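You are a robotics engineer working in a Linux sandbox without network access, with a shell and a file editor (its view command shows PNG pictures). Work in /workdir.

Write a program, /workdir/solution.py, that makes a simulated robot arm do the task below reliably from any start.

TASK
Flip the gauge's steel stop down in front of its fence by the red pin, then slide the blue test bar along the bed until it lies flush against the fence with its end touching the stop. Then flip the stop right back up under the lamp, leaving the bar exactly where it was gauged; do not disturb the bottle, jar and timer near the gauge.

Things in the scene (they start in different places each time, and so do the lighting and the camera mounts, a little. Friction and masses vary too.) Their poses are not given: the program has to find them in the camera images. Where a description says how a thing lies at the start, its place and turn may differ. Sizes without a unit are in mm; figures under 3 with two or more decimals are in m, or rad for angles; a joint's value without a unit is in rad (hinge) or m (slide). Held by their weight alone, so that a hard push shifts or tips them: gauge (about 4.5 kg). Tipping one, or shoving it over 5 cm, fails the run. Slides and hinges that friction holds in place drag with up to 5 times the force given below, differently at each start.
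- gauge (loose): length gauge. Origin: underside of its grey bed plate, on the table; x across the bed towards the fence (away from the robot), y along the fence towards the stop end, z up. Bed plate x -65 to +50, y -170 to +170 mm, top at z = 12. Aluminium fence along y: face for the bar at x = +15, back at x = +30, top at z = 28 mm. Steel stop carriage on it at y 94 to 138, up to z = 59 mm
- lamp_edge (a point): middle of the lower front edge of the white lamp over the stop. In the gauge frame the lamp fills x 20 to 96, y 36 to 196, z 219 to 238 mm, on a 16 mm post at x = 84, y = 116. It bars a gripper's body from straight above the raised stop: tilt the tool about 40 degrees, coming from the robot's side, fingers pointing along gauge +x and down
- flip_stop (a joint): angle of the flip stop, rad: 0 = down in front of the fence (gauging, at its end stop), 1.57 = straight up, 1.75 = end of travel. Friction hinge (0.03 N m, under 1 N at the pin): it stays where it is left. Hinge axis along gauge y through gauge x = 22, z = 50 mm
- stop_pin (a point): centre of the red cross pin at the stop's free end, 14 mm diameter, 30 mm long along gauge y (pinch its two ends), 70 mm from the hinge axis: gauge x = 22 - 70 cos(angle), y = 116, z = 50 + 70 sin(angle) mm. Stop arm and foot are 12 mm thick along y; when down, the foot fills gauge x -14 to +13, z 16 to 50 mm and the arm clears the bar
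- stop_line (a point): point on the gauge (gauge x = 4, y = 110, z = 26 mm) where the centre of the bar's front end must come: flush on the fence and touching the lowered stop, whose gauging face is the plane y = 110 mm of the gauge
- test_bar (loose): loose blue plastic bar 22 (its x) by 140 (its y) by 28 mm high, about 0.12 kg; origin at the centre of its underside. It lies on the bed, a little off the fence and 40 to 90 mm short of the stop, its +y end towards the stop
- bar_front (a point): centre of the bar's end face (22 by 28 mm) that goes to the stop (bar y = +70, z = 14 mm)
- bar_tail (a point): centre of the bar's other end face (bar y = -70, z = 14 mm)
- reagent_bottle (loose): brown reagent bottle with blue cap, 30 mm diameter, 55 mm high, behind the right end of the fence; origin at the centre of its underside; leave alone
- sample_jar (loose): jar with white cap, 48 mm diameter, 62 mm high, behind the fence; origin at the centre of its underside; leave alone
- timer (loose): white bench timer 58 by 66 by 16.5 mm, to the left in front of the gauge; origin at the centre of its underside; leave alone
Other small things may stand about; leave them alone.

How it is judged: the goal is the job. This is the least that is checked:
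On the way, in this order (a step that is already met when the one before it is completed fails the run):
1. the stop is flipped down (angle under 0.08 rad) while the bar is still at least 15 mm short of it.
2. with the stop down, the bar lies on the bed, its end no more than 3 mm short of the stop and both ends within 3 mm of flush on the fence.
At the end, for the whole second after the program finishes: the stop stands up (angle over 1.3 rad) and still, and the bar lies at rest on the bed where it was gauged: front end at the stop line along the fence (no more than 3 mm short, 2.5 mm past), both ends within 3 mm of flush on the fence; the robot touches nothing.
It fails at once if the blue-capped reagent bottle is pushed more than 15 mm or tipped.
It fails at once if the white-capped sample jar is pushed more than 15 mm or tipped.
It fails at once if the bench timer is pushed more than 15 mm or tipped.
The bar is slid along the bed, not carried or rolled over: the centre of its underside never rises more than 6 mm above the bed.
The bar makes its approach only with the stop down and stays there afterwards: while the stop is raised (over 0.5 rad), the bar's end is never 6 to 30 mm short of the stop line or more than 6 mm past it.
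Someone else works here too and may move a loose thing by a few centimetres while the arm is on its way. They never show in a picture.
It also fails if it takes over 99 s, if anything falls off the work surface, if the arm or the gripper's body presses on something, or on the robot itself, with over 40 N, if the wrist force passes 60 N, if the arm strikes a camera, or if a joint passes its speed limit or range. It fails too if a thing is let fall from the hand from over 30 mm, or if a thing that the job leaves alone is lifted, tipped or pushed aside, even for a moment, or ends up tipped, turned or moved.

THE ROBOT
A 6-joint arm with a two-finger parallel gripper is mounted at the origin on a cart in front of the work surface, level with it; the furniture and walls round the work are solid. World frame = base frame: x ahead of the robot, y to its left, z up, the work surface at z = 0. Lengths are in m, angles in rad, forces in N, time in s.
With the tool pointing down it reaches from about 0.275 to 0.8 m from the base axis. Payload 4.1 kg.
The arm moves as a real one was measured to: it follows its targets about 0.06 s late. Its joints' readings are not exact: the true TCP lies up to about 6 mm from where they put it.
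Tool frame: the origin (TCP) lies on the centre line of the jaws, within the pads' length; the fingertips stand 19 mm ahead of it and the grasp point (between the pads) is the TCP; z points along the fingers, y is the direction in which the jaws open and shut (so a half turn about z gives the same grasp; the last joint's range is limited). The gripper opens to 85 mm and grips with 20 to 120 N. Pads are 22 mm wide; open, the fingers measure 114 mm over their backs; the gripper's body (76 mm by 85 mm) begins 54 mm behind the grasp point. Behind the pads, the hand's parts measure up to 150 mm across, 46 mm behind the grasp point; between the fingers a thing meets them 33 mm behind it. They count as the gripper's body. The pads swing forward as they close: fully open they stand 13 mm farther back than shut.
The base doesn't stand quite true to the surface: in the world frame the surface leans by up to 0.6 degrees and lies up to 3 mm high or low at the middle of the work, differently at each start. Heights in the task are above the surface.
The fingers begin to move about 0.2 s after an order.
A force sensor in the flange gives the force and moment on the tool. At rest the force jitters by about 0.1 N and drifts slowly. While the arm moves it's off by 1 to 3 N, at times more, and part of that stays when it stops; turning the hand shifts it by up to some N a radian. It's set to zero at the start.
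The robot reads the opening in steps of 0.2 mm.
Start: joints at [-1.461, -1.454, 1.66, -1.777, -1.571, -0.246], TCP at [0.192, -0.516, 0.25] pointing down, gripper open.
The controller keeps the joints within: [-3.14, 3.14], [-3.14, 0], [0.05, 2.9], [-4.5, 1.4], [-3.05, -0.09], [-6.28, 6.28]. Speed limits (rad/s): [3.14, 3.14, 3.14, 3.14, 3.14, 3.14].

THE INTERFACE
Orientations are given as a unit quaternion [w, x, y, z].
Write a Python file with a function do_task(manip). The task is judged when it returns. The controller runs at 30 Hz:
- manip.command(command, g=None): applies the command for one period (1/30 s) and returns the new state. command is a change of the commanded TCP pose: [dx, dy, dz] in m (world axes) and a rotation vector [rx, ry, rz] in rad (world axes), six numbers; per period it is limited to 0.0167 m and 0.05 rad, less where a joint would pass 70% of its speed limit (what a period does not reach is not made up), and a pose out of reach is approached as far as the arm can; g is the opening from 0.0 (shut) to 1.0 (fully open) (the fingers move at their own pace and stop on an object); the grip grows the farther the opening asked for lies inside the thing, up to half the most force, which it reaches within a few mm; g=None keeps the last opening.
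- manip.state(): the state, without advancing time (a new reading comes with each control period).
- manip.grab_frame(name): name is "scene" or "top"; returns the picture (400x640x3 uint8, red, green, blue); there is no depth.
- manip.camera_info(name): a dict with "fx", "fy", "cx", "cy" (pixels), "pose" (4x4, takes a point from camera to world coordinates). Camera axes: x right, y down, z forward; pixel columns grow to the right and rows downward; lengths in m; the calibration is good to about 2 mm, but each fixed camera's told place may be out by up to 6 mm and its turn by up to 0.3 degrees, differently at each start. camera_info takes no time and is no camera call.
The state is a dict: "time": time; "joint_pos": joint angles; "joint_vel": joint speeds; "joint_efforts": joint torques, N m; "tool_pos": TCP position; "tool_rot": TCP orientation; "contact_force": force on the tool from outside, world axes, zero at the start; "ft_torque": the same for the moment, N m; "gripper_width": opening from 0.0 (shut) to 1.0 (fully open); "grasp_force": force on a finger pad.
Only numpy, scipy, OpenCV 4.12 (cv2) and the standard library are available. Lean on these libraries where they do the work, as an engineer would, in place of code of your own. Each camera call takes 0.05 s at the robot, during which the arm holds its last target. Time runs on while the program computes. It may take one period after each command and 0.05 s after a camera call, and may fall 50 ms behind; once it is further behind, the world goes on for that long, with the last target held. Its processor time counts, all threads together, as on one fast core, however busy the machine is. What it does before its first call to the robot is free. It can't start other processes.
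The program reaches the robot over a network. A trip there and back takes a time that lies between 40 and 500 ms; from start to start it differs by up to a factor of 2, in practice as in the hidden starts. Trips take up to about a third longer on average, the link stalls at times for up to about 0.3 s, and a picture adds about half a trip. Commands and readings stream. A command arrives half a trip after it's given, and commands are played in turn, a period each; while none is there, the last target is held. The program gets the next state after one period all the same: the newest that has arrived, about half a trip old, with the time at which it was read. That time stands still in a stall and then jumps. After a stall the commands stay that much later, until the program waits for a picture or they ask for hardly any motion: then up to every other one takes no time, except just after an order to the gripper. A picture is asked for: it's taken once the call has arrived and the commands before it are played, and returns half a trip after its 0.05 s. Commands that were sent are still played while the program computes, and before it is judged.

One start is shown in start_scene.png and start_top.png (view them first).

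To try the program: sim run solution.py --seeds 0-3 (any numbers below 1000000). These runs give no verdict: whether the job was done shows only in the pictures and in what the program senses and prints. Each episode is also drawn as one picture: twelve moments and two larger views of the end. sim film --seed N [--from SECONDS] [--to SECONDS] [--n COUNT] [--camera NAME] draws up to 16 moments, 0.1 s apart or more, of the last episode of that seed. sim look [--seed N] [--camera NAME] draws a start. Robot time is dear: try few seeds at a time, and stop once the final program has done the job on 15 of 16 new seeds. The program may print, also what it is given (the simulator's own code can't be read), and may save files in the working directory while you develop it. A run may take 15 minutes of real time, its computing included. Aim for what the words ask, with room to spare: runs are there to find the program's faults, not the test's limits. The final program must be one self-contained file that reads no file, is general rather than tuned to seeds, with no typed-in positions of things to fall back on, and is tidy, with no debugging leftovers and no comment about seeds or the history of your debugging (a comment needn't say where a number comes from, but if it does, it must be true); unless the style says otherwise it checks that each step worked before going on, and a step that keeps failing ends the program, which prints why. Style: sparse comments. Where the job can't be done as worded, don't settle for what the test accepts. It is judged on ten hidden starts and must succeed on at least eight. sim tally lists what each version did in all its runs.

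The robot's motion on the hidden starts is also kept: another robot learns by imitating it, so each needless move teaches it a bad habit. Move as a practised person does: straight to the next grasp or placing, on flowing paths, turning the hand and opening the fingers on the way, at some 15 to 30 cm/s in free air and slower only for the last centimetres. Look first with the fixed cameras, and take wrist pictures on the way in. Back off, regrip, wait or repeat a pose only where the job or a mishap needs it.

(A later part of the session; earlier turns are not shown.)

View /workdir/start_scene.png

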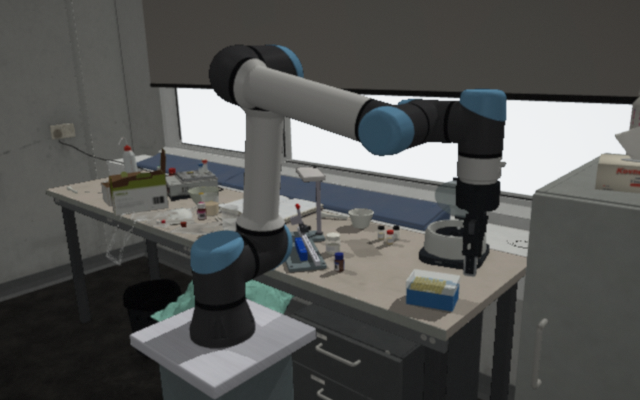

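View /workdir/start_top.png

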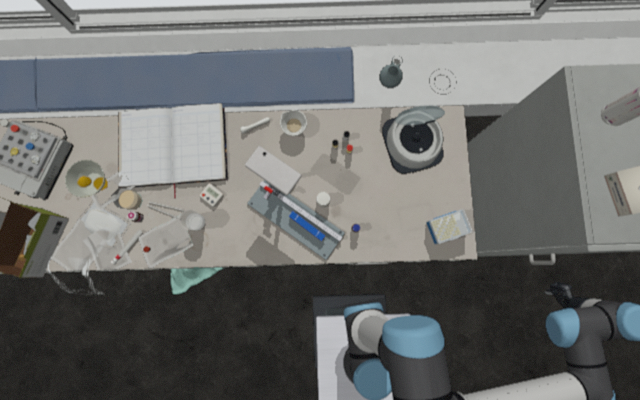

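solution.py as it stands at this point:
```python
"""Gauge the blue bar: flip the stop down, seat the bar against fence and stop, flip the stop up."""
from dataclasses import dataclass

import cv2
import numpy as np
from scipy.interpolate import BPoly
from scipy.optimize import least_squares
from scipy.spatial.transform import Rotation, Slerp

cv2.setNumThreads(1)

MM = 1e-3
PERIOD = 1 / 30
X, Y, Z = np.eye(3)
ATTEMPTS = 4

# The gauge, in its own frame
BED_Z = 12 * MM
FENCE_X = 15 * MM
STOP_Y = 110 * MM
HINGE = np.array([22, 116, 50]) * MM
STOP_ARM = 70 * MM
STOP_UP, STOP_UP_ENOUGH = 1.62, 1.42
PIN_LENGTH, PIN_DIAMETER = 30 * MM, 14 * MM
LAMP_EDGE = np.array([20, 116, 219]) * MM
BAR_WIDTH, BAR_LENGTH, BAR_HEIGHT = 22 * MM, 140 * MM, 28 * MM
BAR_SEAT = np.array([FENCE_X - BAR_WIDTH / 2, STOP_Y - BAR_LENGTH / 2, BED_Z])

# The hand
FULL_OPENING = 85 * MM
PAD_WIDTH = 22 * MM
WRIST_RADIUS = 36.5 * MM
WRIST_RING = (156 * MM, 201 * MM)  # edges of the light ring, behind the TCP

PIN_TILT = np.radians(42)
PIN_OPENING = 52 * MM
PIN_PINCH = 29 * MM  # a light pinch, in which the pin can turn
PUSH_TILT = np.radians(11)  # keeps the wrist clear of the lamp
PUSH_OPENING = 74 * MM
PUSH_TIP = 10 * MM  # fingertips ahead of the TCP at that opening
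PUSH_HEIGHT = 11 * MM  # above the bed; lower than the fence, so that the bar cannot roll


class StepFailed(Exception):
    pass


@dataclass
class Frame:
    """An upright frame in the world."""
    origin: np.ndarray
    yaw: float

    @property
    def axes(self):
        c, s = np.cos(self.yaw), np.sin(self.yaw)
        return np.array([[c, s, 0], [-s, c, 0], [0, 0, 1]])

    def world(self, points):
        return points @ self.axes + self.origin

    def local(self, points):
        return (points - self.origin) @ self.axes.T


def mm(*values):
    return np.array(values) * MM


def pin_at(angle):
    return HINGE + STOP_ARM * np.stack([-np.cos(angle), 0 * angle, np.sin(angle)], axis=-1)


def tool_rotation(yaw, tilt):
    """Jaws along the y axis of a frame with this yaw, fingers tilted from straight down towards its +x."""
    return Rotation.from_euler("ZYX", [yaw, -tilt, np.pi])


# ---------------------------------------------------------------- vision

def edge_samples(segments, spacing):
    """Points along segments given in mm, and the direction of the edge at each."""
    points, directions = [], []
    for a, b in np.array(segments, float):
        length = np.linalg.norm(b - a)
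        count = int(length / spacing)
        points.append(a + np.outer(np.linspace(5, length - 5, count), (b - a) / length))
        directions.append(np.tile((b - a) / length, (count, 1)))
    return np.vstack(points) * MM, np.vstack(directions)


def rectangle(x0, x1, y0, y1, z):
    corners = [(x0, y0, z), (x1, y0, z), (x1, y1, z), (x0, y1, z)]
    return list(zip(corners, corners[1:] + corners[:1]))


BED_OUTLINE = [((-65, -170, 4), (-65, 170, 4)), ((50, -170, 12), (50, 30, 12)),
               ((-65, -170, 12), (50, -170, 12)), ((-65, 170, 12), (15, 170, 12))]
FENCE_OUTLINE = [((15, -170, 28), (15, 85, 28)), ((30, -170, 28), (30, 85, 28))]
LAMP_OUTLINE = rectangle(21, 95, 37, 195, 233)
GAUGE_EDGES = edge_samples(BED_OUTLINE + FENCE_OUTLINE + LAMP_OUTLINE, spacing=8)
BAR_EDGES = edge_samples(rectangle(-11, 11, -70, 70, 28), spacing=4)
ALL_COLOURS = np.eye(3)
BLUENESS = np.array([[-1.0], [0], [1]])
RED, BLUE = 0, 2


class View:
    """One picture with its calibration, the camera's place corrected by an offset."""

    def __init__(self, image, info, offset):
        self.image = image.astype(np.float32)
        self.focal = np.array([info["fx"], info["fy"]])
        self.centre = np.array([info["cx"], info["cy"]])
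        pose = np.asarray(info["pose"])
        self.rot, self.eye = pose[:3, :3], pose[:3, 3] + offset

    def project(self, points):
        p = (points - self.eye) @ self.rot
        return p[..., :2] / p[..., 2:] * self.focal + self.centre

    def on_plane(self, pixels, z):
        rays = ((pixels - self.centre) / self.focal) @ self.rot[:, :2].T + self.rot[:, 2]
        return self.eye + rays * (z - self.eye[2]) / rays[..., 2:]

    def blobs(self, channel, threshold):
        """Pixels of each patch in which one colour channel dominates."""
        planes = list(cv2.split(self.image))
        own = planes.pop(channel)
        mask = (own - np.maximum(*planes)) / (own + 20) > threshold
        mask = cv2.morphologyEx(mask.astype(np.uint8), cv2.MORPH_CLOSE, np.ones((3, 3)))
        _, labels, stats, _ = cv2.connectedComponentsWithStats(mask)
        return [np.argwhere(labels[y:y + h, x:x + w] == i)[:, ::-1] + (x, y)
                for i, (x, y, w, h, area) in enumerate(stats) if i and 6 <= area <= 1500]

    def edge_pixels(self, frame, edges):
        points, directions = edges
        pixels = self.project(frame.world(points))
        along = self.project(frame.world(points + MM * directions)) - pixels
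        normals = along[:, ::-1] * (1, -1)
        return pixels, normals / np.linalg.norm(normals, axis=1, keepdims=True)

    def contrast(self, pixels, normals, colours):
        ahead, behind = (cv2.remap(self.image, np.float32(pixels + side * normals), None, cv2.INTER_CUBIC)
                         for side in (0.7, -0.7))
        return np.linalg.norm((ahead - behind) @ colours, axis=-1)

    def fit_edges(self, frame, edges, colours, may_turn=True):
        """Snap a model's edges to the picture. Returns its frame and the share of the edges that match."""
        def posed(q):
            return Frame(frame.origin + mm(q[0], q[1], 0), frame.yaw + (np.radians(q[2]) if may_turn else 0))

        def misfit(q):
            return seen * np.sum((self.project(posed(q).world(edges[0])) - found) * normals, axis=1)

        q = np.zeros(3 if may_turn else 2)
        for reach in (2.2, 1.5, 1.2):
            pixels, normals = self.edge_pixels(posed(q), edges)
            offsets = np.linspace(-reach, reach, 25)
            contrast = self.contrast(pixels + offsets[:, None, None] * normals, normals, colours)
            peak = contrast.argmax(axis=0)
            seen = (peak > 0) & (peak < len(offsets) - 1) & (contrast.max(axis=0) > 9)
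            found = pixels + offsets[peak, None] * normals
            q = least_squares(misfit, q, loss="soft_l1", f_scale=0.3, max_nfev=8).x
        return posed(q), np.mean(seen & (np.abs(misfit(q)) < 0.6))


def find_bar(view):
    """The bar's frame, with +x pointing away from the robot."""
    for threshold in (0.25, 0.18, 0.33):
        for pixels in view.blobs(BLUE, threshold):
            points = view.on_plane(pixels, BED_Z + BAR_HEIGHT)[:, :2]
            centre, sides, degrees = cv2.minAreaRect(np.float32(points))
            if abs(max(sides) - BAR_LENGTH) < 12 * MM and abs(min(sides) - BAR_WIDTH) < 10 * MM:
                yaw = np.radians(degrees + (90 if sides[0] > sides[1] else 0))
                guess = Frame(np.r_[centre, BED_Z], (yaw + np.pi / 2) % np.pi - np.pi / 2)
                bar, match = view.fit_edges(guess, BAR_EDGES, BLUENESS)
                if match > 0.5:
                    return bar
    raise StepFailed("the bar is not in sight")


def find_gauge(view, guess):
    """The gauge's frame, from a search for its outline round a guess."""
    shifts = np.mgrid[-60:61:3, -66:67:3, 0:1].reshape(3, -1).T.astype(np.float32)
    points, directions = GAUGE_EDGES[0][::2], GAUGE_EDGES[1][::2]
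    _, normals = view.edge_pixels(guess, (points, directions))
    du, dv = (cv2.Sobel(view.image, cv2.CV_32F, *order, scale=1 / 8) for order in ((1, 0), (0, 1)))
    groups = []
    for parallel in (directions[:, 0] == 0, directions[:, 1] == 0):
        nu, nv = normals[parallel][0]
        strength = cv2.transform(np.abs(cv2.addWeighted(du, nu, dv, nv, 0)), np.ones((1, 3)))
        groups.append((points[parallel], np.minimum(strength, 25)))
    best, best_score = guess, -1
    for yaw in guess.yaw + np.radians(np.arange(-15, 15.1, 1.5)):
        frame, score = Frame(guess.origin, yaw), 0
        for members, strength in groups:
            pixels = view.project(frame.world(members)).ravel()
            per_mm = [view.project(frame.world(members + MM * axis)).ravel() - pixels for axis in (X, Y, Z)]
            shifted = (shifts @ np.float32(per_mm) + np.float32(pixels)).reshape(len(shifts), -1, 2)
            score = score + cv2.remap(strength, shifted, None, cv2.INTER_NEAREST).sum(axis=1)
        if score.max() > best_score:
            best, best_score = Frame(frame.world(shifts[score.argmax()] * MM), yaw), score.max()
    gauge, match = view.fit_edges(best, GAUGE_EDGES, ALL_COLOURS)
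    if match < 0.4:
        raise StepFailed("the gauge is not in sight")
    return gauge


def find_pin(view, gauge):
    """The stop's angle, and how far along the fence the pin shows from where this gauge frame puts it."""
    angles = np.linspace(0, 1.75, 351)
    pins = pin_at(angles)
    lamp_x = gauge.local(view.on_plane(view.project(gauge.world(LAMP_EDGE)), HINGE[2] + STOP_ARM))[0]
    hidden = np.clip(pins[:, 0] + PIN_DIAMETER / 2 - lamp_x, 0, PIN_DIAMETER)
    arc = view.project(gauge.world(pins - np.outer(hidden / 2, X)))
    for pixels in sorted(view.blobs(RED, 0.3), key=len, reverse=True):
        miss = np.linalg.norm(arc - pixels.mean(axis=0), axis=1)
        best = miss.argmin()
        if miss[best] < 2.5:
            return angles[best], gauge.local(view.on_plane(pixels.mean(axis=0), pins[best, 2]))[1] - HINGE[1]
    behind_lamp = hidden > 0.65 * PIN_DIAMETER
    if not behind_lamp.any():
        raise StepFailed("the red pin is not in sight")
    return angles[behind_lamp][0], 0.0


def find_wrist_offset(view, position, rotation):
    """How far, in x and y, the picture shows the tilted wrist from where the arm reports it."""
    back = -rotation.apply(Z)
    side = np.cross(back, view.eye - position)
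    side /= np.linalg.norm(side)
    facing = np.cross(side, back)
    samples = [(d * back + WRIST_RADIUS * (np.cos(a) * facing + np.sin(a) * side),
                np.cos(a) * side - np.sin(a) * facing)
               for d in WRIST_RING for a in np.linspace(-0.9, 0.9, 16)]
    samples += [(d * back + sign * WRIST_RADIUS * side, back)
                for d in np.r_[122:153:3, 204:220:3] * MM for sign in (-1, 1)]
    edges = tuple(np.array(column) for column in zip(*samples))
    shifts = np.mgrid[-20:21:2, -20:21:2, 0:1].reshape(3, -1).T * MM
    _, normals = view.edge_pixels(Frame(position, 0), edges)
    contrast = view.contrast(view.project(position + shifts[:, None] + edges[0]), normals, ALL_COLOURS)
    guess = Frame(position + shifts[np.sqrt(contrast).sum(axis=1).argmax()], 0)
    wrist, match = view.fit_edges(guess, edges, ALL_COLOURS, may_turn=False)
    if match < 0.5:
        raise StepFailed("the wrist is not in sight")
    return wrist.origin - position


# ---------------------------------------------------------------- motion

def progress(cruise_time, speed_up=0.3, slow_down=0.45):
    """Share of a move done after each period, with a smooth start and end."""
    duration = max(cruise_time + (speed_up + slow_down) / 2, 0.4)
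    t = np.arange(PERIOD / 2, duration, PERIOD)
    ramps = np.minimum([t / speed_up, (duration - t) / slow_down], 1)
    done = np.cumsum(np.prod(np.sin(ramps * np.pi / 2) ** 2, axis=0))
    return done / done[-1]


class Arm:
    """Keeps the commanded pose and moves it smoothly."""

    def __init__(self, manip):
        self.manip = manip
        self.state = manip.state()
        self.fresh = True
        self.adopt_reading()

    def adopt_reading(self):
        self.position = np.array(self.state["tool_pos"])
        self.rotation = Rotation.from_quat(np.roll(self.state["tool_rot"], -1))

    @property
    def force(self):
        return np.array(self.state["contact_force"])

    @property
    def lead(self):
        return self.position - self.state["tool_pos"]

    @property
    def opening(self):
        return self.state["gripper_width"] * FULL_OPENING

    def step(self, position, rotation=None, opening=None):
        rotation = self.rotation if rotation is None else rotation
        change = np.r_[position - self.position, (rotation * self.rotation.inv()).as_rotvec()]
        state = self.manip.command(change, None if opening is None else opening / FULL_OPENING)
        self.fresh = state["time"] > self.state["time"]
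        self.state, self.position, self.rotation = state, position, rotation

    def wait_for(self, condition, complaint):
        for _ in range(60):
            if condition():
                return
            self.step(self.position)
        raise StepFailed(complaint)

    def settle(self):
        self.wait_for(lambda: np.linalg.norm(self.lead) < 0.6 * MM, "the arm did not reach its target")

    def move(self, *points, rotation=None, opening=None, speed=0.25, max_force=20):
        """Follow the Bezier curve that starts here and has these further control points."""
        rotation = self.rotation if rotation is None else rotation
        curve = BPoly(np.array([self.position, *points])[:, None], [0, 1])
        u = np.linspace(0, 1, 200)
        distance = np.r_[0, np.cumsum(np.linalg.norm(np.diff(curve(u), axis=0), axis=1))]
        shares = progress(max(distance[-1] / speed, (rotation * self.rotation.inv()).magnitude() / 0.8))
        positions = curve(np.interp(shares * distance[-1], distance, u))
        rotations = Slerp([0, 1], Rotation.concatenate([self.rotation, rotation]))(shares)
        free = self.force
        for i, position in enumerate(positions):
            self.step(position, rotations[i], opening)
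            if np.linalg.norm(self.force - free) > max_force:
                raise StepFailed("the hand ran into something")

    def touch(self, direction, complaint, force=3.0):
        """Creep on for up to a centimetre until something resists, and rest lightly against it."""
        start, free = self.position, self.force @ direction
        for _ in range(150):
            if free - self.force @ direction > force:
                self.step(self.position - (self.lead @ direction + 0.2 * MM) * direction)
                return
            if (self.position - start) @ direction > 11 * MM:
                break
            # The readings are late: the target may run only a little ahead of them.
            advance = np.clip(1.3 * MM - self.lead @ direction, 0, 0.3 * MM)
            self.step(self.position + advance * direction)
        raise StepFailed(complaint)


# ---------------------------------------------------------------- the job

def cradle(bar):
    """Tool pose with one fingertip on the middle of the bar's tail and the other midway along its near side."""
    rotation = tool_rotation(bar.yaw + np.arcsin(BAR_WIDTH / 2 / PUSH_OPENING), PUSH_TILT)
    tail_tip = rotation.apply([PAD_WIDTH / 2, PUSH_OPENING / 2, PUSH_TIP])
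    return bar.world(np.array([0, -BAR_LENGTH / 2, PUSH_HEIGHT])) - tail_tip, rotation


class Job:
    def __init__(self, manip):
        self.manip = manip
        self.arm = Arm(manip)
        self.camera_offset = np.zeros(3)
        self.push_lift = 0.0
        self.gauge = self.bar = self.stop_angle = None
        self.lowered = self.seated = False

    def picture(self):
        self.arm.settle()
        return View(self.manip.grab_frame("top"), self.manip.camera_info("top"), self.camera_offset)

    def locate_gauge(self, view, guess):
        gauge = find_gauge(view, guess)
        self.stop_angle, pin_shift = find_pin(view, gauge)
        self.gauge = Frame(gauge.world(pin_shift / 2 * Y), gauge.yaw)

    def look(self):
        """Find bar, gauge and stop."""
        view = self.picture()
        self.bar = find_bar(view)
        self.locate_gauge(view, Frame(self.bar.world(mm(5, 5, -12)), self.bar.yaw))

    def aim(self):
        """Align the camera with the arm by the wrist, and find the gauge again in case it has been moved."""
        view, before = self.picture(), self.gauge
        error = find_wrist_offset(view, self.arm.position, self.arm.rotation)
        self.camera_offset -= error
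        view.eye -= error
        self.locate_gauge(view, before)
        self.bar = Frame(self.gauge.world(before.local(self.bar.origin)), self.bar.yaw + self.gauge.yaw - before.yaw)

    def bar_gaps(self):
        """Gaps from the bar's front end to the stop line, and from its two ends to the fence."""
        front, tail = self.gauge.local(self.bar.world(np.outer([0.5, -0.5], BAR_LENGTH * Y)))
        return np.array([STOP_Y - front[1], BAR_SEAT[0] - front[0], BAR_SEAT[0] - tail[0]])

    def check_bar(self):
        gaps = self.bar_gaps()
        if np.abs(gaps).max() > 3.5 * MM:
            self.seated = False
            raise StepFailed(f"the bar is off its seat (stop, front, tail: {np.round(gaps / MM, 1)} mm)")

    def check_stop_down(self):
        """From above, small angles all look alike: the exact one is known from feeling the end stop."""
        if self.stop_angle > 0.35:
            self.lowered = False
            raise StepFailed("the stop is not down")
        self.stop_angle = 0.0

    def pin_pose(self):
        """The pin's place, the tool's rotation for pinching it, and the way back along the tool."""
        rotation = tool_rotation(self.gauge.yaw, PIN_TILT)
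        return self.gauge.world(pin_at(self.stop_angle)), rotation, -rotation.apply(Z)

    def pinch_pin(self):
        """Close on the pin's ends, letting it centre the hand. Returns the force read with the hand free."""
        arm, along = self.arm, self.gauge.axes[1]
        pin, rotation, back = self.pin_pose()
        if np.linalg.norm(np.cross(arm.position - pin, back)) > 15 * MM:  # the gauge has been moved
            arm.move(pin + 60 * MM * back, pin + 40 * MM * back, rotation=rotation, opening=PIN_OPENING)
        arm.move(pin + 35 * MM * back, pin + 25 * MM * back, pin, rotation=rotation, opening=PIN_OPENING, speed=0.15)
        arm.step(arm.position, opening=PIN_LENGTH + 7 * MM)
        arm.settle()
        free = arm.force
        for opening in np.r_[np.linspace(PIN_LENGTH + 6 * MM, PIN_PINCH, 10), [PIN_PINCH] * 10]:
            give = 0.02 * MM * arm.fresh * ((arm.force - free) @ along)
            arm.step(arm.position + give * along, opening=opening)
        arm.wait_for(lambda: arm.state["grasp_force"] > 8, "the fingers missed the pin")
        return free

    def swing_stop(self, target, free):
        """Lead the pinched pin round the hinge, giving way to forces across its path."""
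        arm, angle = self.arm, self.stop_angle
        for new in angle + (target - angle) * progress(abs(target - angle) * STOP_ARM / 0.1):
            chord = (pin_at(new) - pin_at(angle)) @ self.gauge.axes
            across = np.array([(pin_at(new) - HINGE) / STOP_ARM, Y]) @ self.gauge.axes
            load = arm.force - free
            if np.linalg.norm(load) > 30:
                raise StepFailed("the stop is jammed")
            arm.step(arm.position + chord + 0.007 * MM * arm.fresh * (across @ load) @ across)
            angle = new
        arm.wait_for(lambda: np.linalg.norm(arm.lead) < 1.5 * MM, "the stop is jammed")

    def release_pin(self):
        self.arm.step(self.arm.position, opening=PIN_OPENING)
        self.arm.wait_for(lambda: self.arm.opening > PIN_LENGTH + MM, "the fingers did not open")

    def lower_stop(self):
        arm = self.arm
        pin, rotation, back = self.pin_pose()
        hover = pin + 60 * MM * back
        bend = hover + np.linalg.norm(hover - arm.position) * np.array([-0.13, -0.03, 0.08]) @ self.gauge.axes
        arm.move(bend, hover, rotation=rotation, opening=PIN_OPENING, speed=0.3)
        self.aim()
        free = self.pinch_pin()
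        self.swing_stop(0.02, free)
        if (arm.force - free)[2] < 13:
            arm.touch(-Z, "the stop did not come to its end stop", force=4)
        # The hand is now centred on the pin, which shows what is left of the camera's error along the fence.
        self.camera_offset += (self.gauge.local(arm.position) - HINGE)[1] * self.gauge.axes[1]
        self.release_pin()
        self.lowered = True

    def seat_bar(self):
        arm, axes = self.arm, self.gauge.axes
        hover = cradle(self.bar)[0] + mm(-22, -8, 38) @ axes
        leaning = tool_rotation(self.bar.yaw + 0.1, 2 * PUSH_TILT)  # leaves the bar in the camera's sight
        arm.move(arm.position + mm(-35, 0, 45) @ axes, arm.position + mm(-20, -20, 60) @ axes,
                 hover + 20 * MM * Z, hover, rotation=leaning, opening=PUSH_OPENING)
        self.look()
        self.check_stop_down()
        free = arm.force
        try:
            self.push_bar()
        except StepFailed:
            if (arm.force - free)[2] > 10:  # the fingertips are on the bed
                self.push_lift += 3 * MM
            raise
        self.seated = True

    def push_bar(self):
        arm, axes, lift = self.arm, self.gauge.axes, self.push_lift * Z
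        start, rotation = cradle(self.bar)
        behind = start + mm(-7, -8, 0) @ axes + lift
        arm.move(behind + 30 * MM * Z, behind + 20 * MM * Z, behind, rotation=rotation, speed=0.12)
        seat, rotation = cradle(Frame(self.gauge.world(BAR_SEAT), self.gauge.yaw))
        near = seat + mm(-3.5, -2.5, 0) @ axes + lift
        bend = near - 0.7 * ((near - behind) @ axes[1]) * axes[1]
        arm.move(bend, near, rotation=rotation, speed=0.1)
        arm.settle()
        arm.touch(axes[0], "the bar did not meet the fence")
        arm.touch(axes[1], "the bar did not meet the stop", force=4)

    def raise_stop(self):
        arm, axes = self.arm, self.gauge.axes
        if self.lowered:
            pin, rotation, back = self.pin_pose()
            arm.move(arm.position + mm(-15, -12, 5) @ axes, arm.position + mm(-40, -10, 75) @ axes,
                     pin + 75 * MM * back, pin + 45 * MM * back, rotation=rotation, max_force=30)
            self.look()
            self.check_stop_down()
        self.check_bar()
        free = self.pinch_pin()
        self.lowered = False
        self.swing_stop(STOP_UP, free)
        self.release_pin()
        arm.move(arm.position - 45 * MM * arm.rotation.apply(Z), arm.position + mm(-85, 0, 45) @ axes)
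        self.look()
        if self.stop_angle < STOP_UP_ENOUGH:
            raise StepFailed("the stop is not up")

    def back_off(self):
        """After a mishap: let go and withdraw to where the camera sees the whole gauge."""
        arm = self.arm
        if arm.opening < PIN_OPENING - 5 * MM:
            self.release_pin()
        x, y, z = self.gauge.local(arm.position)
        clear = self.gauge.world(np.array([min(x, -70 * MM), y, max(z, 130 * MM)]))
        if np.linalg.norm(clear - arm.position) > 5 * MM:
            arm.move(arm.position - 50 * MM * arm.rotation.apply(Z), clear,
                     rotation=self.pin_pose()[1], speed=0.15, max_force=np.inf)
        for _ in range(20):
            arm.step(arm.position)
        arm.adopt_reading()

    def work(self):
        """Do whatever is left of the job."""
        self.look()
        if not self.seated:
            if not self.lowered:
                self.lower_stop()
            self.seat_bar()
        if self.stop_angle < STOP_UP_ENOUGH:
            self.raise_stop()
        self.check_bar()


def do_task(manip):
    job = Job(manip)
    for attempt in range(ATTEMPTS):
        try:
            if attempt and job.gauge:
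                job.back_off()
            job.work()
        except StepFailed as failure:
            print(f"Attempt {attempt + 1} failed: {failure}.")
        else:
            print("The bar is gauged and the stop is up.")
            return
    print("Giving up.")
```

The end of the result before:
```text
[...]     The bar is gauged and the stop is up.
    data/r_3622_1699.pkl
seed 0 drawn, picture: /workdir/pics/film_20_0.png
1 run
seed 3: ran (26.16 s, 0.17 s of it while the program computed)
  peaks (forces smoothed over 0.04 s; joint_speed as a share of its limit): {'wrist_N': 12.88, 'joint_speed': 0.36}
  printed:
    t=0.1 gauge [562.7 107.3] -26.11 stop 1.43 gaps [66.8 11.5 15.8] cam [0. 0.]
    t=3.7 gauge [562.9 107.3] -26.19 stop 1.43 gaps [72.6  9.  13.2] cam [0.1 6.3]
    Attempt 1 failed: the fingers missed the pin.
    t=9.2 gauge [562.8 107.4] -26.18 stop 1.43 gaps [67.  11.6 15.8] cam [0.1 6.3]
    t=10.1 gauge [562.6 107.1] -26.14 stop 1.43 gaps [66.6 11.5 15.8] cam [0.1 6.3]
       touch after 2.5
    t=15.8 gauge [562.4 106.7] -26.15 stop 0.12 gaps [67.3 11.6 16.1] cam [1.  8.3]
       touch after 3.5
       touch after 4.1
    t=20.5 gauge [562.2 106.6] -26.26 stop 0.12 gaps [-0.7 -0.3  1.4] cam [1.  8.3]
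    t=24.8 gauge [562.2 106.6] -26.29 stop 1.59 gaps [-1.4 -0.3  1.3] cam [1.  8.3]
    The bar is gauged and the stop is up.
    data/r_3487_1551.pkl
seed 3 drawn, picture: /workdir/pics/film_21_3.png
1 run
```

```bash
cd /workdir; sed -i 's/^PUSH_HEIGHT = 11/PUSH_HEIGHT = 12/' solution.py; cat solution.py wrap.txt > dev.py; sim run dev.py --seeds 100-107 | tee b1.txt | grep -v drawn
cat > df.py <<'E'
import pickle,cv2,numpy as np,sys,re
T=[]
for f in re.findall(r'data/r_\S+',open(sys.argv[1]).read()):
    D=pickle.load(open(f,'rb')); a,b=[D['im'][k][0][120:280,190:420] for k in(0,-1)]
    T.append(cv2.resize(np.hstack([b,np.clip(128+b.astype(int)-a,0,255).astype(np.uint8)]),None,fx=2,fy=2,interpolation=cv2.INTER_CUBIC))
cv2.imwrite('a.png',np.vstack([np.hstack(T[i:i+2]) for i in range(0,len(T),2)])[...,::-1])
E
python3 df.py b1.txt
```

View /workdir/a.png

```text
seed 100: ran (20.57 s, 0.05 s of it while the program computed)
  peaks (forces smoothed over 0.04 s; joint_speed as a share of its limit): {'wrist_N': 15.08, 'joint_speed': 0.39}
  printed:
    t=0.1 gauge [544.7 220.4] -24.58 stop 1.69 gaps [70.5 11.9 11.1] cam [0. 0.]
    t=4.1 gauge [545.  220.2] -24.72 stop 1.66 gaps [81.2  9.3  8.1] cam [ 1.7 11.1]
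       touch after 4.7
    t=10.2 gauge [544.5 219.3] -24.56 stop 0.00 gaps [70.  12.3 11.6] cam [ 1.9 11.6]
       touch after 2.9
       touch after 4.5
    t=15.0 gauge [544.5 219.5] -24.74 stop 0.00 gaps [0.4 1.1 1.3] cam [ 1.9 11.6]
    t=19.2 gauge [544.6 219.4] -24.77 stop 1.56 gaps [0.1 1.3 1.5] cam [ 1.9 11.6]
    The bar is gauged and the stop is up.
    data/r_3387_1703.pkl
seed 101: ran (20.17 s)
  peaks (forces smoothed over 0.04 s; joint_speed as a share of its limit): {'wrist_N': 13.46, 'joint_speed': 0.37}
  printed:
    t=0.1 gauge [553.9 159.5] -25.77 stop 1.57 gaps [42.9 10.5 13.3] cam [0. 0.]
    t=3.9 gauge [553.8 159.3] -25.69 stop 1.57 gaps [45.4  9.3 12.4] cam [0.2 3. ]
       touch after 3.2
    t=10.2 gauge [554.1 159.5] -25.74 stop 0.08 gaps [43.1 10.7 13.7] cam [0.9 4.4]
       touch after 3.2
       touch after 2.7
    t=14.5 gauge [553.9 159.4] -25.75 stop 0.10 gaps [-0.4 -0.8  1.3] cam [0.9 4.4]
    t=18.8 gauge [553.8 159.4] -25.65 stop 1.59 gaps [-0.7 -1.2  1.4] cam [0.9 4.4]
    The bar is gauged and the stop is up.
    data/r_3282_1824.pkl
seed 102: ran (20.82 s, 0.27 s of it while the program computed)
  peaks (forces smoothed over 0.04 s; joint_speed as a share of its limit): {'wrist_N': 14.01, 'joint_speed': 0.39}
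  printed:
    t=0.2 gauge [522.8 190.6] -31.75 stop 1.70 gaps [66.  10.8  8.2] cam [0. 0.]
    t=3.9 gauge [522.8 190. ] -31.76 stop 1.70 gaps [60.9  7.   4.4] cam [-6.  -1.8]
       touch after 4.2
    t=10.5 gauge [523.1 190.6] -31.66 stop 0.00 gaps [66.7 11.6  8.5] cam [-5.4 -0.9]
       touch after 2.1
       touch after 3.2
    t=15.1 gauge [522.8 190.5] -31.82 stop 0.00 gaps [0.4 0.8 1.5] cam [-5.4 -0.9]
    t=19.5 gauge [522.6 190.1] -31.82 stop 1.56 gaps [-0.2  0.8  1.5] cam [-5.4 -0.9]
    The bar is gauged and the stop is up.
    data/r_3677_1510.pkl
seed 103: ran (19.84 s)
  peaks (forces smoothed over 0.04 s; joint_speed as a share of its limit): {'wrist_N': 15.19, 'joint_speed': 0.41}
  printed:
    t=0.1 gauge [495.3  83.7] -21.22 stop 1.49 gaps [83.3  7.7  6.1] cam [0. 0.]
    t=3.7 gauge [495.2  83.2] -21.29 stop 1.49 gaps [75.7 11.5  9.7] cam [ 0.7 -8. ]
       touch after 2.7
    t=9.5 gauge [495.4  83.8] -21.15 stop 0.15 gaps [83.4  7.8  6.5] cam [ 0.9 -7.6]
       touch after 3.9
       touch after 2.9
    t=14.1 gauge [495.4  83.8] -21.18 stop 0.15 gaps [-0.3 -0.6  1.2] cam [ 0.9 -7.6]
    t=18.5 gauge [495.5  83.8] -21.24 stop 1.59 gaps [-0.3 -0.3  1.1] cam [ 0.9 -7.6]
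    The bar is gauged and the stop is up.
    data/r_3414_1514.pkl
seed 104: ran (19.97 s)
  peaks (forces smoothed over 0.04 s; joint_speed as a share of its limit): {'wrist_N': 14.99, 'joint_speed': 0.42}
  printed:
    t=0.1 gauge [482.5 168.3] -33.83 stop 1.70 gaps [54.1 13.2  8.7] cam [0. 0.]
    t=3.8 gauge [482.5 167.8] -33.92 stop 1.68 gaps [58.6 17.8 13.1] cam [6.2 1.6]
       touch after 4.5
    t=9.8 gauge [482.5 168. ] -33.83 stop 0.00 gaps [54.  13.5  9. ] cam [6.4 2. ]
       touch after 3.1
       touch after 3.7
    t=14.3 gauge [482.2 167.9] -33.85 stop 0.00 gaps [0.3 1.3 1.9] cam [6.4 2. ]
    t=18.6 gauge [482.3 167.8] -33.94 stop 1.57 gaps [0.4 1.6 1.9] cam [6.4 2. ]
    The bar is gauged and the stop is up.
    data/r_3440_1378.pkl
seed 105: ran (20.27 s, 0.19 s of it while the program computed)
  peaks (forces smoothed over 0.04 s; joint_speed as a share of its limit): {'wrist_N': 15.99, 'joint_speed': 0.4}
  printed:
    t=0.1 gauge [521.8 192.6] -28.21 stop 1.62 gaps [79.5 11.8 11.3] cam [0. 0.]
    t=3.9 gauge [522. 192.] -28.16 stop 1.61 gaps [71.2  9.9  9.6] cam [-5.7 -5.8]
       touch after 4.5
    t=9.8 gauge [522.  192.6] -28.08 stop 0.00 gaps [79.5 11.9 11.7] cam [-5.6 -5.7]
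       touch after 3.1
       touch after 2.9
    t=14.7 gauge [521.7 192.5] -28.30 stop 0.00 gaps [-0.1  0.6  1.4] cam [-5.6 -5.7]
    t=18.9 gauge [521.9 192.6] -28.27 stop 1.58 gaps [0.4 0.7 1.5] cam [-5.6 -5.7]
    The bar is gauged and the stop is up.
    data/r_3556_1831.pkl
seed 106: ran (20.3 s, 0.05 s of it while the program computed)
  peaks (forces smoothed over 0.04 s; joint_speed as a share of its limit): {'wrist_N': 14.75, 'joint_speed': 0.41}
  printed:
    t=0.1 gauge [486.6  77.1] -28.70 stop 1.45 gaps [81.7  4.4  8.2] cam [0. 0.]
    t=4.0 gauge [486.5  76.8] -28.76 stop 1.44 gaps [87.9  4.3  7.9] cam [3.  5.8]
       touch after 2.5
    t=9.6 gauge [486.8  77.4] -28.72 stop 0.12 gaps [82.6  4.3  8.1] cam [3.7 7. ]
       touch after 3.8
       touch after 3.2
    t=14.6 gauge [486.6  76.7] -28.71 stop 0.13 gaps [-0.7  0.3  1. ] cam [3.7 7. ]
    t=18.9 gauge [485.9  75.9] -28.65 stop 1.59 gaps [-2.  -0.4  0.8] cam [3.7 7. ]
    The bar is gauged and the stop is up.
    data/r_3194_1336.pkl
seed 107: ran (20.08 s, 0.21 s of it while the program computed)
  peaks (forces smoothed over 0.04 s; joint_speed as a share of its limit): {'wrist_N': 15.9, 'joint_speed': 0.35}
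  printed:
    t=0.2 gauge [564.2  73.7] -23.83 stop 1.49 gaps [86.4 13.7  7.3] cam [0. 0.]
    t=3.9 gauge [564.5  74. ] -23.95 stop 1.49 gaps [93.2 11.5  4.8] cam [0.4 6.8]
       touch after 4.0
    t=9.7 gauge [564.5  73.5] -23.78 stop 0.00 gaps [86.1 13.9  7.8] cam [0.8 7.6]
       touch after 2.1
       touch after 3.7
    t=14.4 gauge [564.3  73.5] -23.85 stop 0.00 gaps [0.4 1.2 1.5] cam [0.8 7.6]
    t=18.8 gauge [564.4  73.5] -24.01 stop 1.56 gaps [0.3 1.4 1.6] cam [0.8 7.6]
    The bar is gauged and the stop is up.
    data/r_3432_1490.pkl
8 run
```

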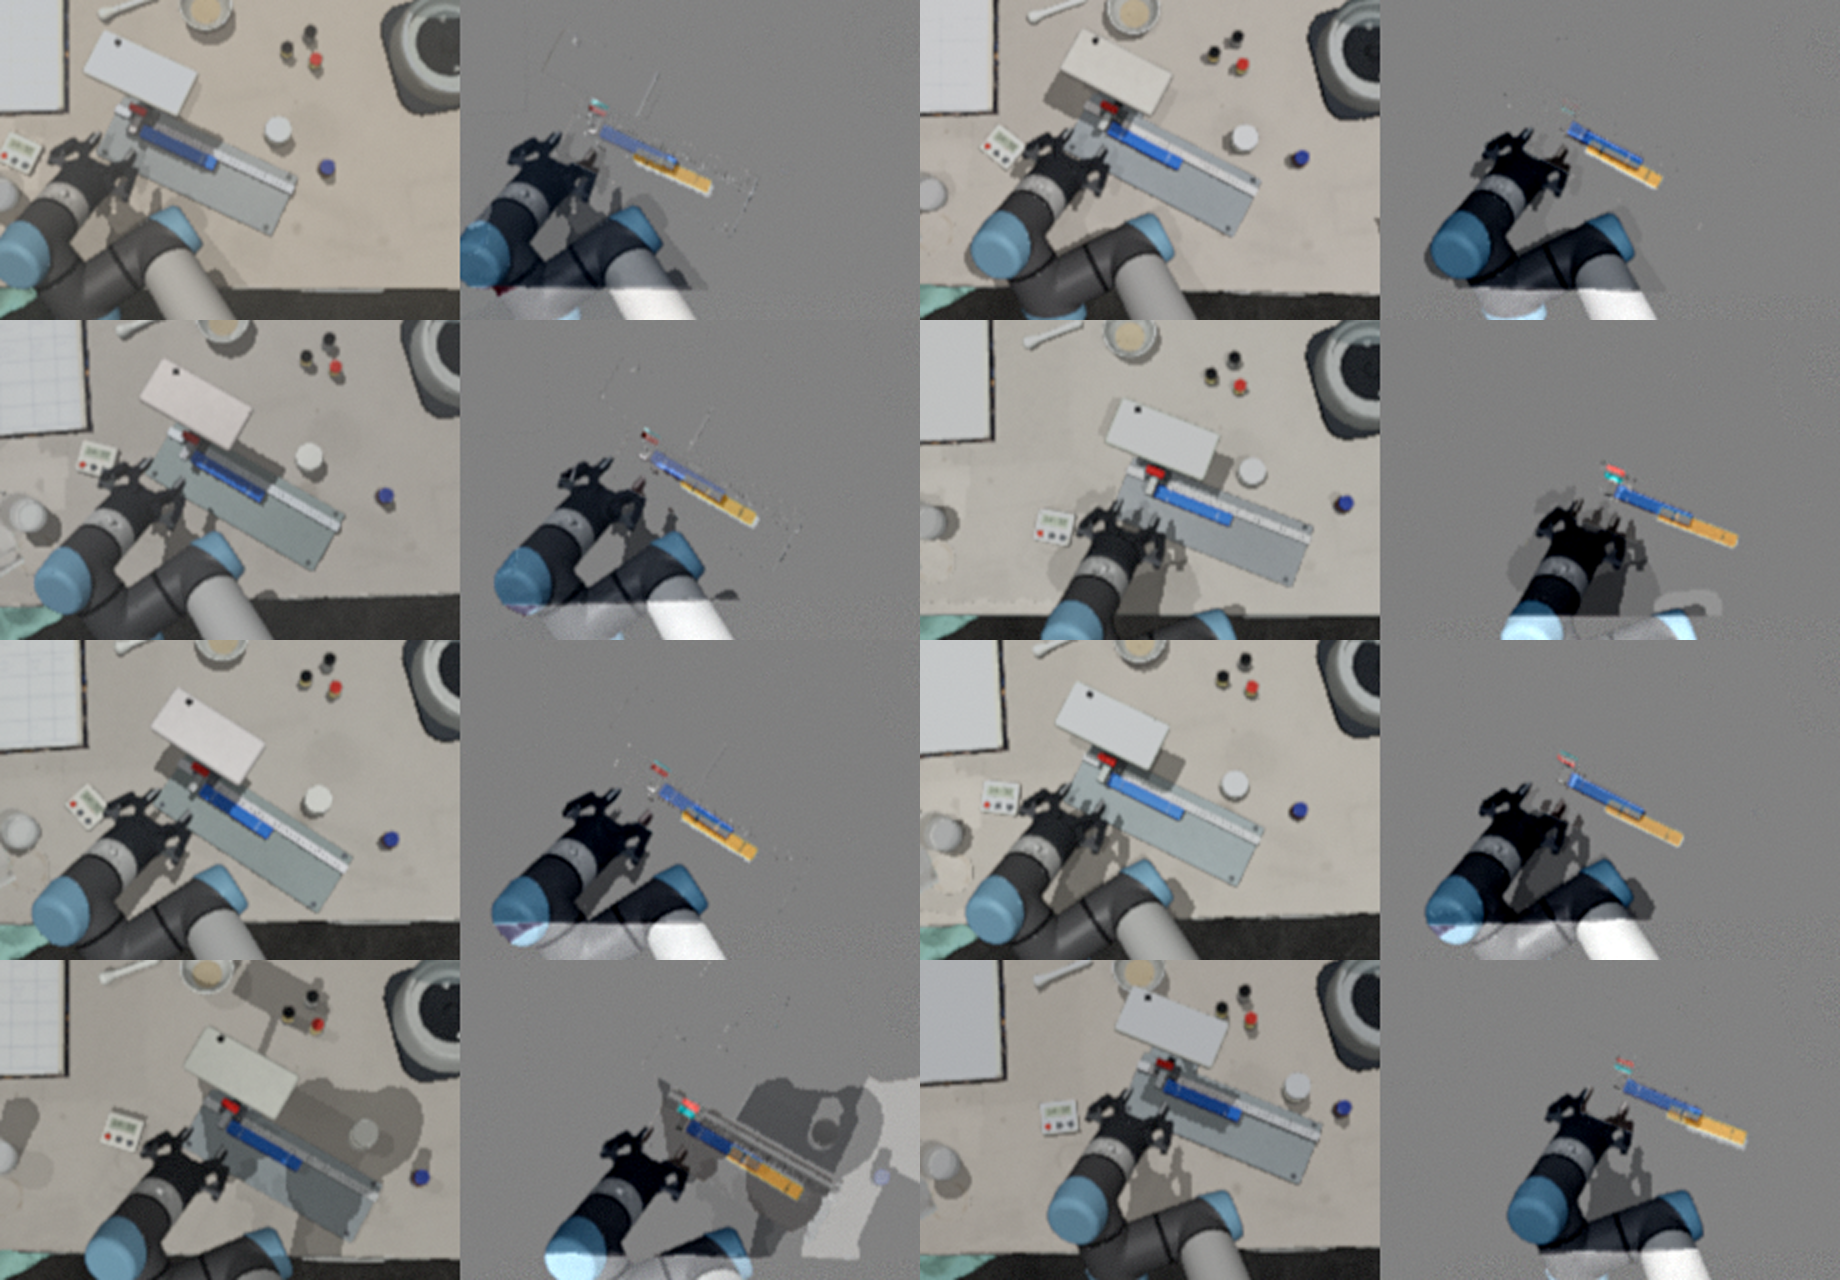

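```bash
cd /workdir; python3 - <<'E'
from solution import *
import pickle,re
for f in re.findall(r'data/r_\S+',open('b1.txt').read()):
    D=pickle.load(open(f,'rb')); a,b=[find_bar(View(*D['im'][k][:2],0)) for k in(3,4)]
    print((a.local(b.origin)[:2]*1e3).round(1),np.degrees(b.yaw-a.yaw).round(2))
E
sim run solution.py --seeds 108-115 | tee b2.txt | grep -v drawn
python3 - <<'E'
import cv2,re,numpy as np
T=[cv2.resize(cv2.imread(f)[815:985,170:400],None,fx=2,fy=2,interpolation=cv2.INTER_CUBIC) for f in re.findall(r'/workdir/pics/\S+',open('/workdir/b2.txt').read())]
cv2.imwrite('/workdir/a.png',np.vstack([np.hstack(T[:4]),np.hstack(T[4:])]))
E
sim film --seed 110 --from 8 --to 15 --n 16 --camera scene; sed -n '/^# -* motion/,$p' solution.py
```

View /workdir/a.png

```text
[0.  0.2] -0.04
[0.  0.3] -0.13
[0.  0.2] 0.0
[0.  0.1] 0.05
[ 0.  -0.1] -0.12
[-0.  -0.3] 0.0
[0.3 0.3] -0.22
[0.  0.1] -0.11
seed 108: ran (20.92 s)
  peaks (forces smoothed over 0.04 s; joint_speed as a share of its limit): {'wrist_N': 13.82, 'joint_speed': 0.38}
  printed:
    The bar is gauged and the stop is up.
seed 109: ran (19.77 s)
  peaks (forces smoothed over 0.04 s; joint_speed as a share of its limit): {'wrist_N': 13.12, 'joint_speed': 0.34}
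  printed:
    The bar is gauged and the stop is up.
seed 110: ran (19.83 s)
  peaks (forces smoothed over 0.04 s; joint_speed as a share of its limit): {'wrist_N': 13.42, 'joint_speed': 0.34}
  printed:
    The bar is gauged and the stop is up.
seed 111: ran (19.84 s)
  peaks (forces smoothed over 0.04 s; joint_speed as a share of its limit): {'wrist_N': 14.19, 'joint_speed': 0.32}
  printed:
    The bar is gauged and the stop is up.
seed 112: ran (21.66 s)
  peaks (forces smoothed over 0.04 s; joint_speed as a share of its limit): {'wrist_N': 13.79, 'joint_speed': 0.41}
  printed:
    The bar is gauged and the stop is up.
seed 113: ran (20.56 s, 0.06 s of it while the program computed)
  peaks (forces smoothed over 0.04 s; joint_speed as a share of its limit): {'wrist_N': 16.23, 'joint_speed': 0.32}
  printed:
    The bar is gauged and the stop is up.
seed 114: ran (20.41 s, 0.1 s of it while the program computed)
  peaks (forces smoothed over 0.04 s; joint_speed as a share of its limit): {'wrist_N': 15.62, 'joint_speed': 0.36}
  printed:
    The bar is gauged and the stop is up.
seed 115: ran (20.22 s, 0.12 s of it while the program computed)
  peaks (forces smoothed over 0.04 s; joint_speed as a share of its limit): {'wrist_N': 14.78, 'joint_speed': 0.36}
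  printed:
    The bar is gauged and the stop is up.
8 run
picture: /workdir/pics/part_0_110.png
# ---------------------------------------------------------------- motion

def progress(cruise_time, speed_up=0.3, slow_down=0.45):
    """Share of a move done after each period, with a smooth start and end."""
    duration = max(cruise_time + (speed_up + slow_down) / 2, 0.4)
    t = np.arange(PERIOD / 2, duration, PERIOD)
    ramps = np.minimum([t / speed_up, (duration - t) / slow_down], 1)
    done = np.cumsum(np.prod(np.sin(ramps * np.pi / 2) ** 2, axis=0))
    return done / done[-1]


class Arm:
    """Keeps the commanded pose and moves it smoothly."""

    def __init__(self, manip):
        self.manip = manip
        self.state = manip.state()
        self.fresh = True
        self.adopt_reading()

    def adopt_reading(self):
        self.position = np.array(self.state["tool_pos"])
        self.rotation = Rotation.from_quat(np.roll(self.state["tool_rot"], -1))

    @property
    def force(self):
        return np.array(self.state["contact_force"])

    @property
    def lead(self):
        return self.position - self.state["tool_pos"]

    @property
    def opening(self):
        return self.state["gripper_width"] * FULL_OPENING

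    def step(self, position, rotation=None, opening=None):
        rotation = self.rotation if rotation is None else rotation
        change = np.r_[position - self.position, (rotation * self.rotation.inv()).as_rotvec()]
        state = self.manip.command(change, None if opening is None else opening / FULL_OPENING)
        self.fresh = state["time"] > self.state["time"]
        self.state, self.position, self.rotation = state, position, rotation

    def wait_for(self, condition, complaint):
        for _ in range(60):
            if condition():
                return
            self.step(self.position)
        raise StepFailed(complaint)

    def settle(self):
        self.wait_for(lambda: np.linalg.norm(self.lead) < 0.6 * MM, "the arm did not reach its target")

    def move(self, *points, rotation=None, opening=None, speed=0.25, max_force=20):
        """Follow the Bezier curve that starts here and has these further control points."""
        rotation = self.rotation if rotation is None else rotation
        curve = BPoly(np.array([self.position, *points])[:, None], [0, 1])
        u = np.linspace(0, 1, 200)
        distance = np.r_[0, np.cumsum(np.linalg.norm(np.diff(curve(u), axis=0), axis=1))]
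        shares = progress(max(distance[-1] / speed, (rotation * self.rotation.inv()).magnitude() / 0.8))
        positions = curve(np.interp(shares * distance[-1], distance, u))
        rotations = Slerp([0, 1], Rotation.concatenate([self.rotation, rotation]))(shares)
        free = self.force
        for i, position in enumerate(positions):
            self.step(position, rotations[i], opening)
            if np.linalg.norm(self.force - free) > max_force:
                raise StepFailed("the hand ran into something")

    def touch(self, direction, complaint, force=3.0):
        """Creep on for up to a centimetre until something resists, and rest lightly against it."""
        start, free = self.position, self.force @ direction
        for _ in range(150):
            if free - self.force @ direction > force:
                self.step(self.position - (self.lead @ direction + 0.2 * MM) * direction)
                return
            if (self.position - start) @ direction > 11 * MM:
                break
            # The readings are late: the target may run only a little ahead of them.
            advance = np.clip(1.3 * MM - self.lead @ direction, 0, 0.3 * MM)
            self.step(self.position + advance * direction)
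        raise StepFailed(complaint)


# ---------------------------------------------------------------- the job

def cradle(bar):
    """Tool pose with one fingertip on the middle of the bar's tail and the other midway along its near side."""
    rotation = tool_rotation(bar.yaw + np.arcsin(BAR_WIDTH / 2 / PUSH_OPENING), PUSH_TILT)
    tail_tip = rotation.apply([PAD_WIDTH / 2, PUSH_OPENING / 2, PUSH_TIP])
    return bar.world(np.array([0, -BAR_LENGTH / 2, PUSH_HEIGHT])) - tail_tip, rotation


class Job:
    def __init__(self, manip):
        self.manip = manip
        self.arm = Arm(manip)
        self.camera_offset = np.zeros(3)
        self.push_lift = 0.0
        self.gauge = self.bar = self.stop_angle = None
        self.lowered = self.seated = False

    def picture(self):
        self.arm.settle()
        return View(self.manip.grab_frame("top"), self.manip.camera_info("top"), self.camera_offset)

    def locate_gauge(self, view, guess):
        gauge = find_gauge(view, guess)
        self.stop_angle, pin_shift = find_pin(view, gauge)
        self.gauge = Frame(gauge.world(pin_shift / 2 * Y), gauge.yaw)

    def look(self):
        """Find bar, gauge and stop."""
        view = self.picture()
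        self.bar = find_bar(view)
        self.locate_gauge(view, Frame(self.bar.world(mm(5, 5, -12)), self.bar.yaw))

    def aim(self):
        """Align the camera with the arm by the wrist, and find the gauge again in case it has been moved."""
        view, before = self.picture(), self.gauge
        error = find_wrist_offset(view, self.arm.position, self.arm.rotation)
        self.camera_offset -= error
        view.eye -= error
        self.locate_gauge(view, before)
        self.bar = Frame(self.gauge.world(before.local(self.bar.origin)), self.bar.yaw + self.gauge.yaw - before.yaw)

    def bar_gaps(self):
        """Gaps from the bar's front end to the stop line, and from its two ends to the fence."""
        front, tail = self.gauge.local(self.bar.world(np.outer([0.5, -0.5], BAR_LENGTH * Y)))
        return np.array([STOP_Y - front[1], BAR_SEAT[0] - front[0], BAR_SEAT[0] - tail[0]])

    def check_bar(self):
        gaps = self.bar_gaps()
        if np.abs(gaps).max() > 3.5 * MM:
            self.seated = False
            raise StepFailed(f"the bar is off its seat (stop, front, tail: {np.round(gaps / MM, 1)} mm)")

    def check_stop_down(self):
        """From above, small angles all look alike: the exact one is known from feeling the end stop."""
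        if self.stop_angle > 0.35:
            self.lowered = False
            raise StepFailed("the stop is not down")
        self.stop_angle = 0.0

    def pin_pose(self):
        """The pin's place, the tool's rotation for pinching it, and the way back along the tool."""
        rotation = tool_rotation(self.gauge.yaw, PIN_TILT)
        return self.gauge.world(pin_at(self.stop_angle)), rotation, -rotation.apply(Z)

    def pinch_pin(self):
        """Close on the pin's ends, letting it centre the hand. Returns the force read with the hand free."""
        arm, along = self.arm, self.gauge.axes[1]
        pin, rotation, back = self.pin_pose()
        if np.linalg.norm(np.cross(arm.position - pin, back)) > 15 * MM:  # the gauge has been moved
            arm.move(pin + 60 * MM * back, pin + 40 * MM * back, rotation=rotation, opening=PIN_OPENING)
        arm.move(pin + 35 * MM * back, pin + 25 * MM * back, pin, rotation=rotation, opening=PIN_OPENING, speed=0.15)
        arm.step(arm.position, opening=PIN_LENGTH + 7 * MM)
        arm.settle()
        free = arm.force
        for opening in np.r_[np.linspace(PIN_LENGTH + 6 * MM, PIN_PINCH, 10), [PIN_PINCH] * 10]:
            give = 0.02 * MM * arm.fresh * ((arm.force - free) @ along)
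            arm.step(arm.position + give * along, opening=opening)
        arm.wait_for(lambda: arm.state["grasp_force"] > 8, "the fingers missed the pin")
        return free

    def swing_stop(self, target, free):
        """Lead the pinched pin round the hinge, giving way to forces across its path."""
        arm, angle = self.arm, self.stop_angle
        for new in angle + (target - angle) * progress(abs(target - angle) * STOP_ARM / 0.1):
            chord = (pin_at(new) - pin_at(angle)) @ self.gauge.axes
            across = np.array([(pin_at(new) - HINGE) / STOP_ARM, Y]) @ self.gauge.axes
            load = arm.force - free
            if np.linalg.norm(load) > 30:
                raise StepFailed("the stop is jammed")
            arm.step(arm.position + chord + 0.007 * MM * arm.fresh * (across @ load) @ across)
            angle = new
        arm.wait_for(lambda: np.linalg.norm(arm.lead) < 1.5 * MM, "the stop is jammed")

    def release_pin(self):
        self.arm.step(self.arm.position, opening=PIN_OPENING)
        self.arm.wait_for(lambda: self.arm.opening > PIN_LENGTH + MM, "the fingers did not open")

    def lower_stop(self):
        arm = self.arm
        pin, rotation, back = self.pin_pose()
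        hover = pin + 60 * MM * back
        bend = hover + np.linalg.norm(hover - arm.position) * np.array([-0.13, -0.03, 0.08]) @ self.gauge.axes
        arm.move(bend, hover, rotation=rotation, opening=PIN_OPENING, speed=0.3)
        self.aim()
        free = self.pinch_pin()
        self.swing_stop(0.02, free)
        if (arm.force - free)[2] < 13:
            arm.touch(-Z, "the stop did not come to its end stop", force=4)
        # The hand is now centred on the pin, which shows what is left of the camera's error along the fence.
        self.camera_offset += (self.gauge.local(arm.position) - HINGE)[1] * self.gauge.axes[1]
        self.release_pin()
        self.lowered = True

    def seat_bar(self):
        arm, axes = self.arm, self.gauge.axes
        hover = cradle(self.bar)[0] + mm(-22, -8, 38) @ axes
        leaning = tool_rotation(self.bar.yaw + 0.1, 2 * PUSH_TILT)  # leaves the bar in the camera's sight
        arm.move(arm.position + mm(-35, 0, 45) @ axes, arm.position + mm(-20, -20, 60) @ axes,
                 hover + 20 * MM * Z, hover, rotation=leaning, opening=PUSH_OPENING)
        self.look()
        self.check_stop_down()
        free = arm.force
        try:
            self.push_bar()
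        except StepFailed:
            if (arm.force - free)[2] > 10:  # the fingertips are on the bed
                self.push_lift += 3 * MM
            raise
        self.seated = True

    def push_bar(self):
        arm, axes, lift = self.arm, self.gauge.axes, self.push_lift * Z
        start, rotation = cradle(self.bar)
        behind = start + mm(-7, -8, 0) @ axes + lift
        arm.move(behind + 30 * MM * Z, behind + 20 * MM * Z, behind, rotation=rotation, speed=0.12)
        seat, rotation = cradle(Frame(self.gauge.world(BAR_SEAT), self.gauge.yaw))
        near = seat + mm(-3.5, -2.5, 0) @ axes + lift
        bend = near - 0.7 * ((near - behind) @ axes[1]) * axes[1]
        arm.move(bend, near, rotation=rotation, speed=0.1)
        arm.settle()
        arm.touch(axes[0], "the bar did not meet the fence")
        arm.touch(axes[1], "the bar did not meet the stop", force=4)

    def raise_stop(self):
        arm, axes = self.arm, self.gauge.axes
        if self.lowered:
            pin, rotation, back = self.pin_pose()
            arm.move(arm.position + mm(-15, -12, 5) @ axes, arm.position + mm(-40, -10, 75) @ axes,
                     pin + 75 * MM * back, pin + 45 * MM * back, rotation=rotation, max_force=30)
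            self.look()
            self.check_stop_down()
        self.check_bar()
        free = self.pinch_pin()
        self.lowered = False
        self.swing_stop(STOP_UP, free)
        self.release_pin()
        arm.move(arm.position - 45 * MM * arm.rotation.apply(Z), arm.position + mm(-85, 0, 45) @ axes)
        self.look()
        if self.stop_angle < STOP_UP_ENOUGH:
            raise StepFailed("the stop is not up")

    def back_off(self):
        """After a mishap: let go and withdraw to where the camera sees the whole gauge."""
        arm = self.arm
        if arm.opening < PIN_OPENING - 5 * MM:
            self.release_pin()
        x, y, z = self.gauge.local(arm.position)
        clear = self.gauge.world(np.array([min(x, -70 * MM), y, max(z, 130 * MM)]))
        if np.linalg.norm(clear - arm.position) > 5 * MM:
            arm.move(arm.position - 50 * MM * arm.rotation.apply(Z), clear,
                     rotation=self.pin_pose()[1], speed=0.15, max_force=np.inf)
        for _ in range(20):
            arm.step(arm.position)
        arm.adopt_reading()

    def work(self):
        """Do whatever is left of the job."""
        self.look()
        if not self.seated:
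            if not self.lowered:
                self.lower_stop()
            self.seat_bar()
        if self.stop_angle < STOP_UP_ENOUGH:
            self.raise_stop()
        self.check_bar()


def do_task(manip):
    job = Job(manip)
    for attempt in range(ATTEMPTS):
        try:
            if attempt and job.gauge:
                job.back_off()
            job.work()
        except StepFailed as failure:
            print(f"Attempt {attempt + 1} failed: {failure}.")
        else:
            print("The bar is gauged and the stop is up.")
            return
    print("Giving up.")
```

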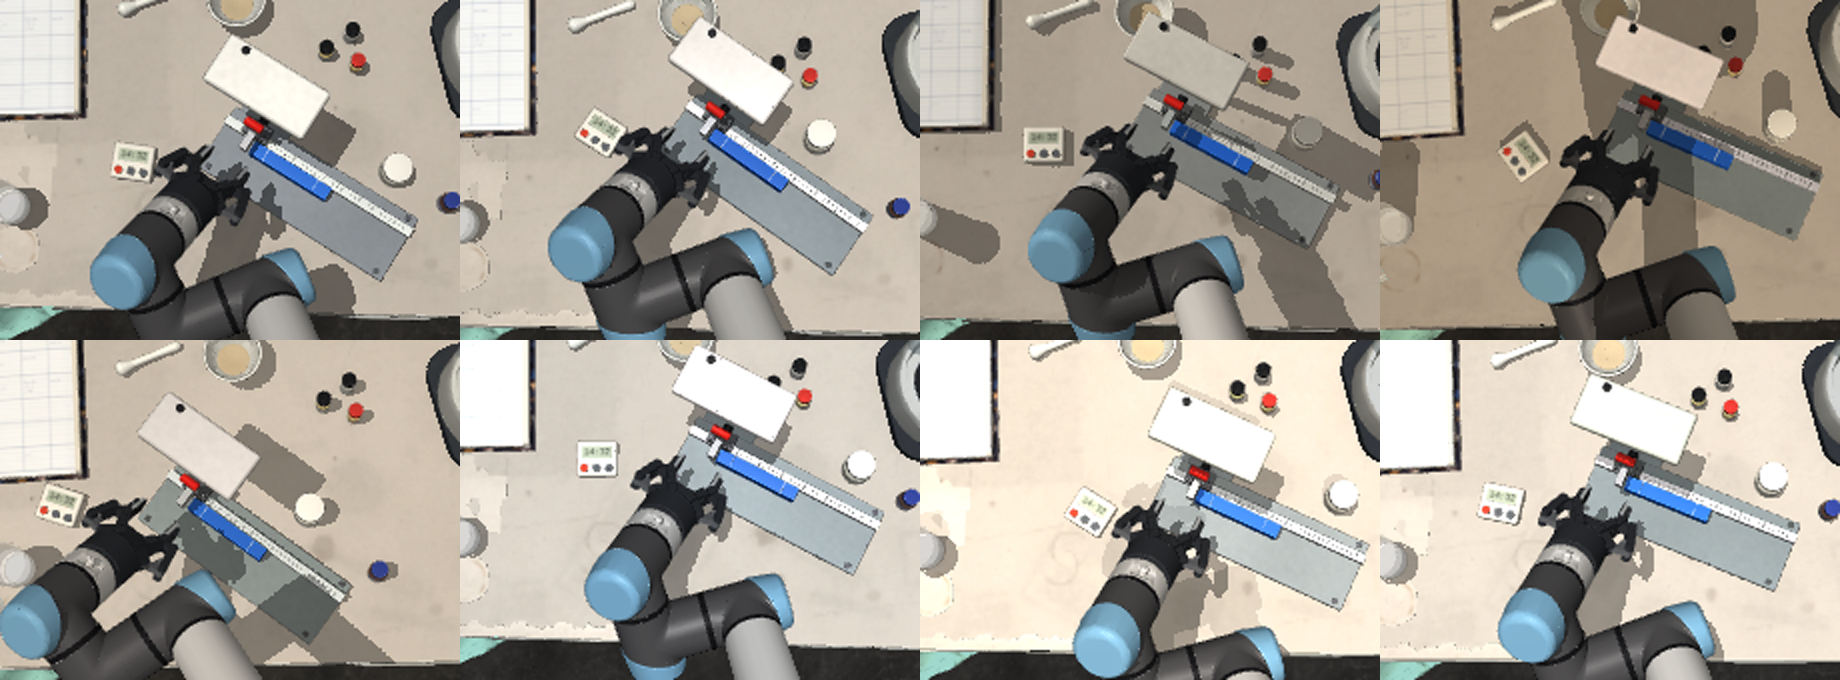

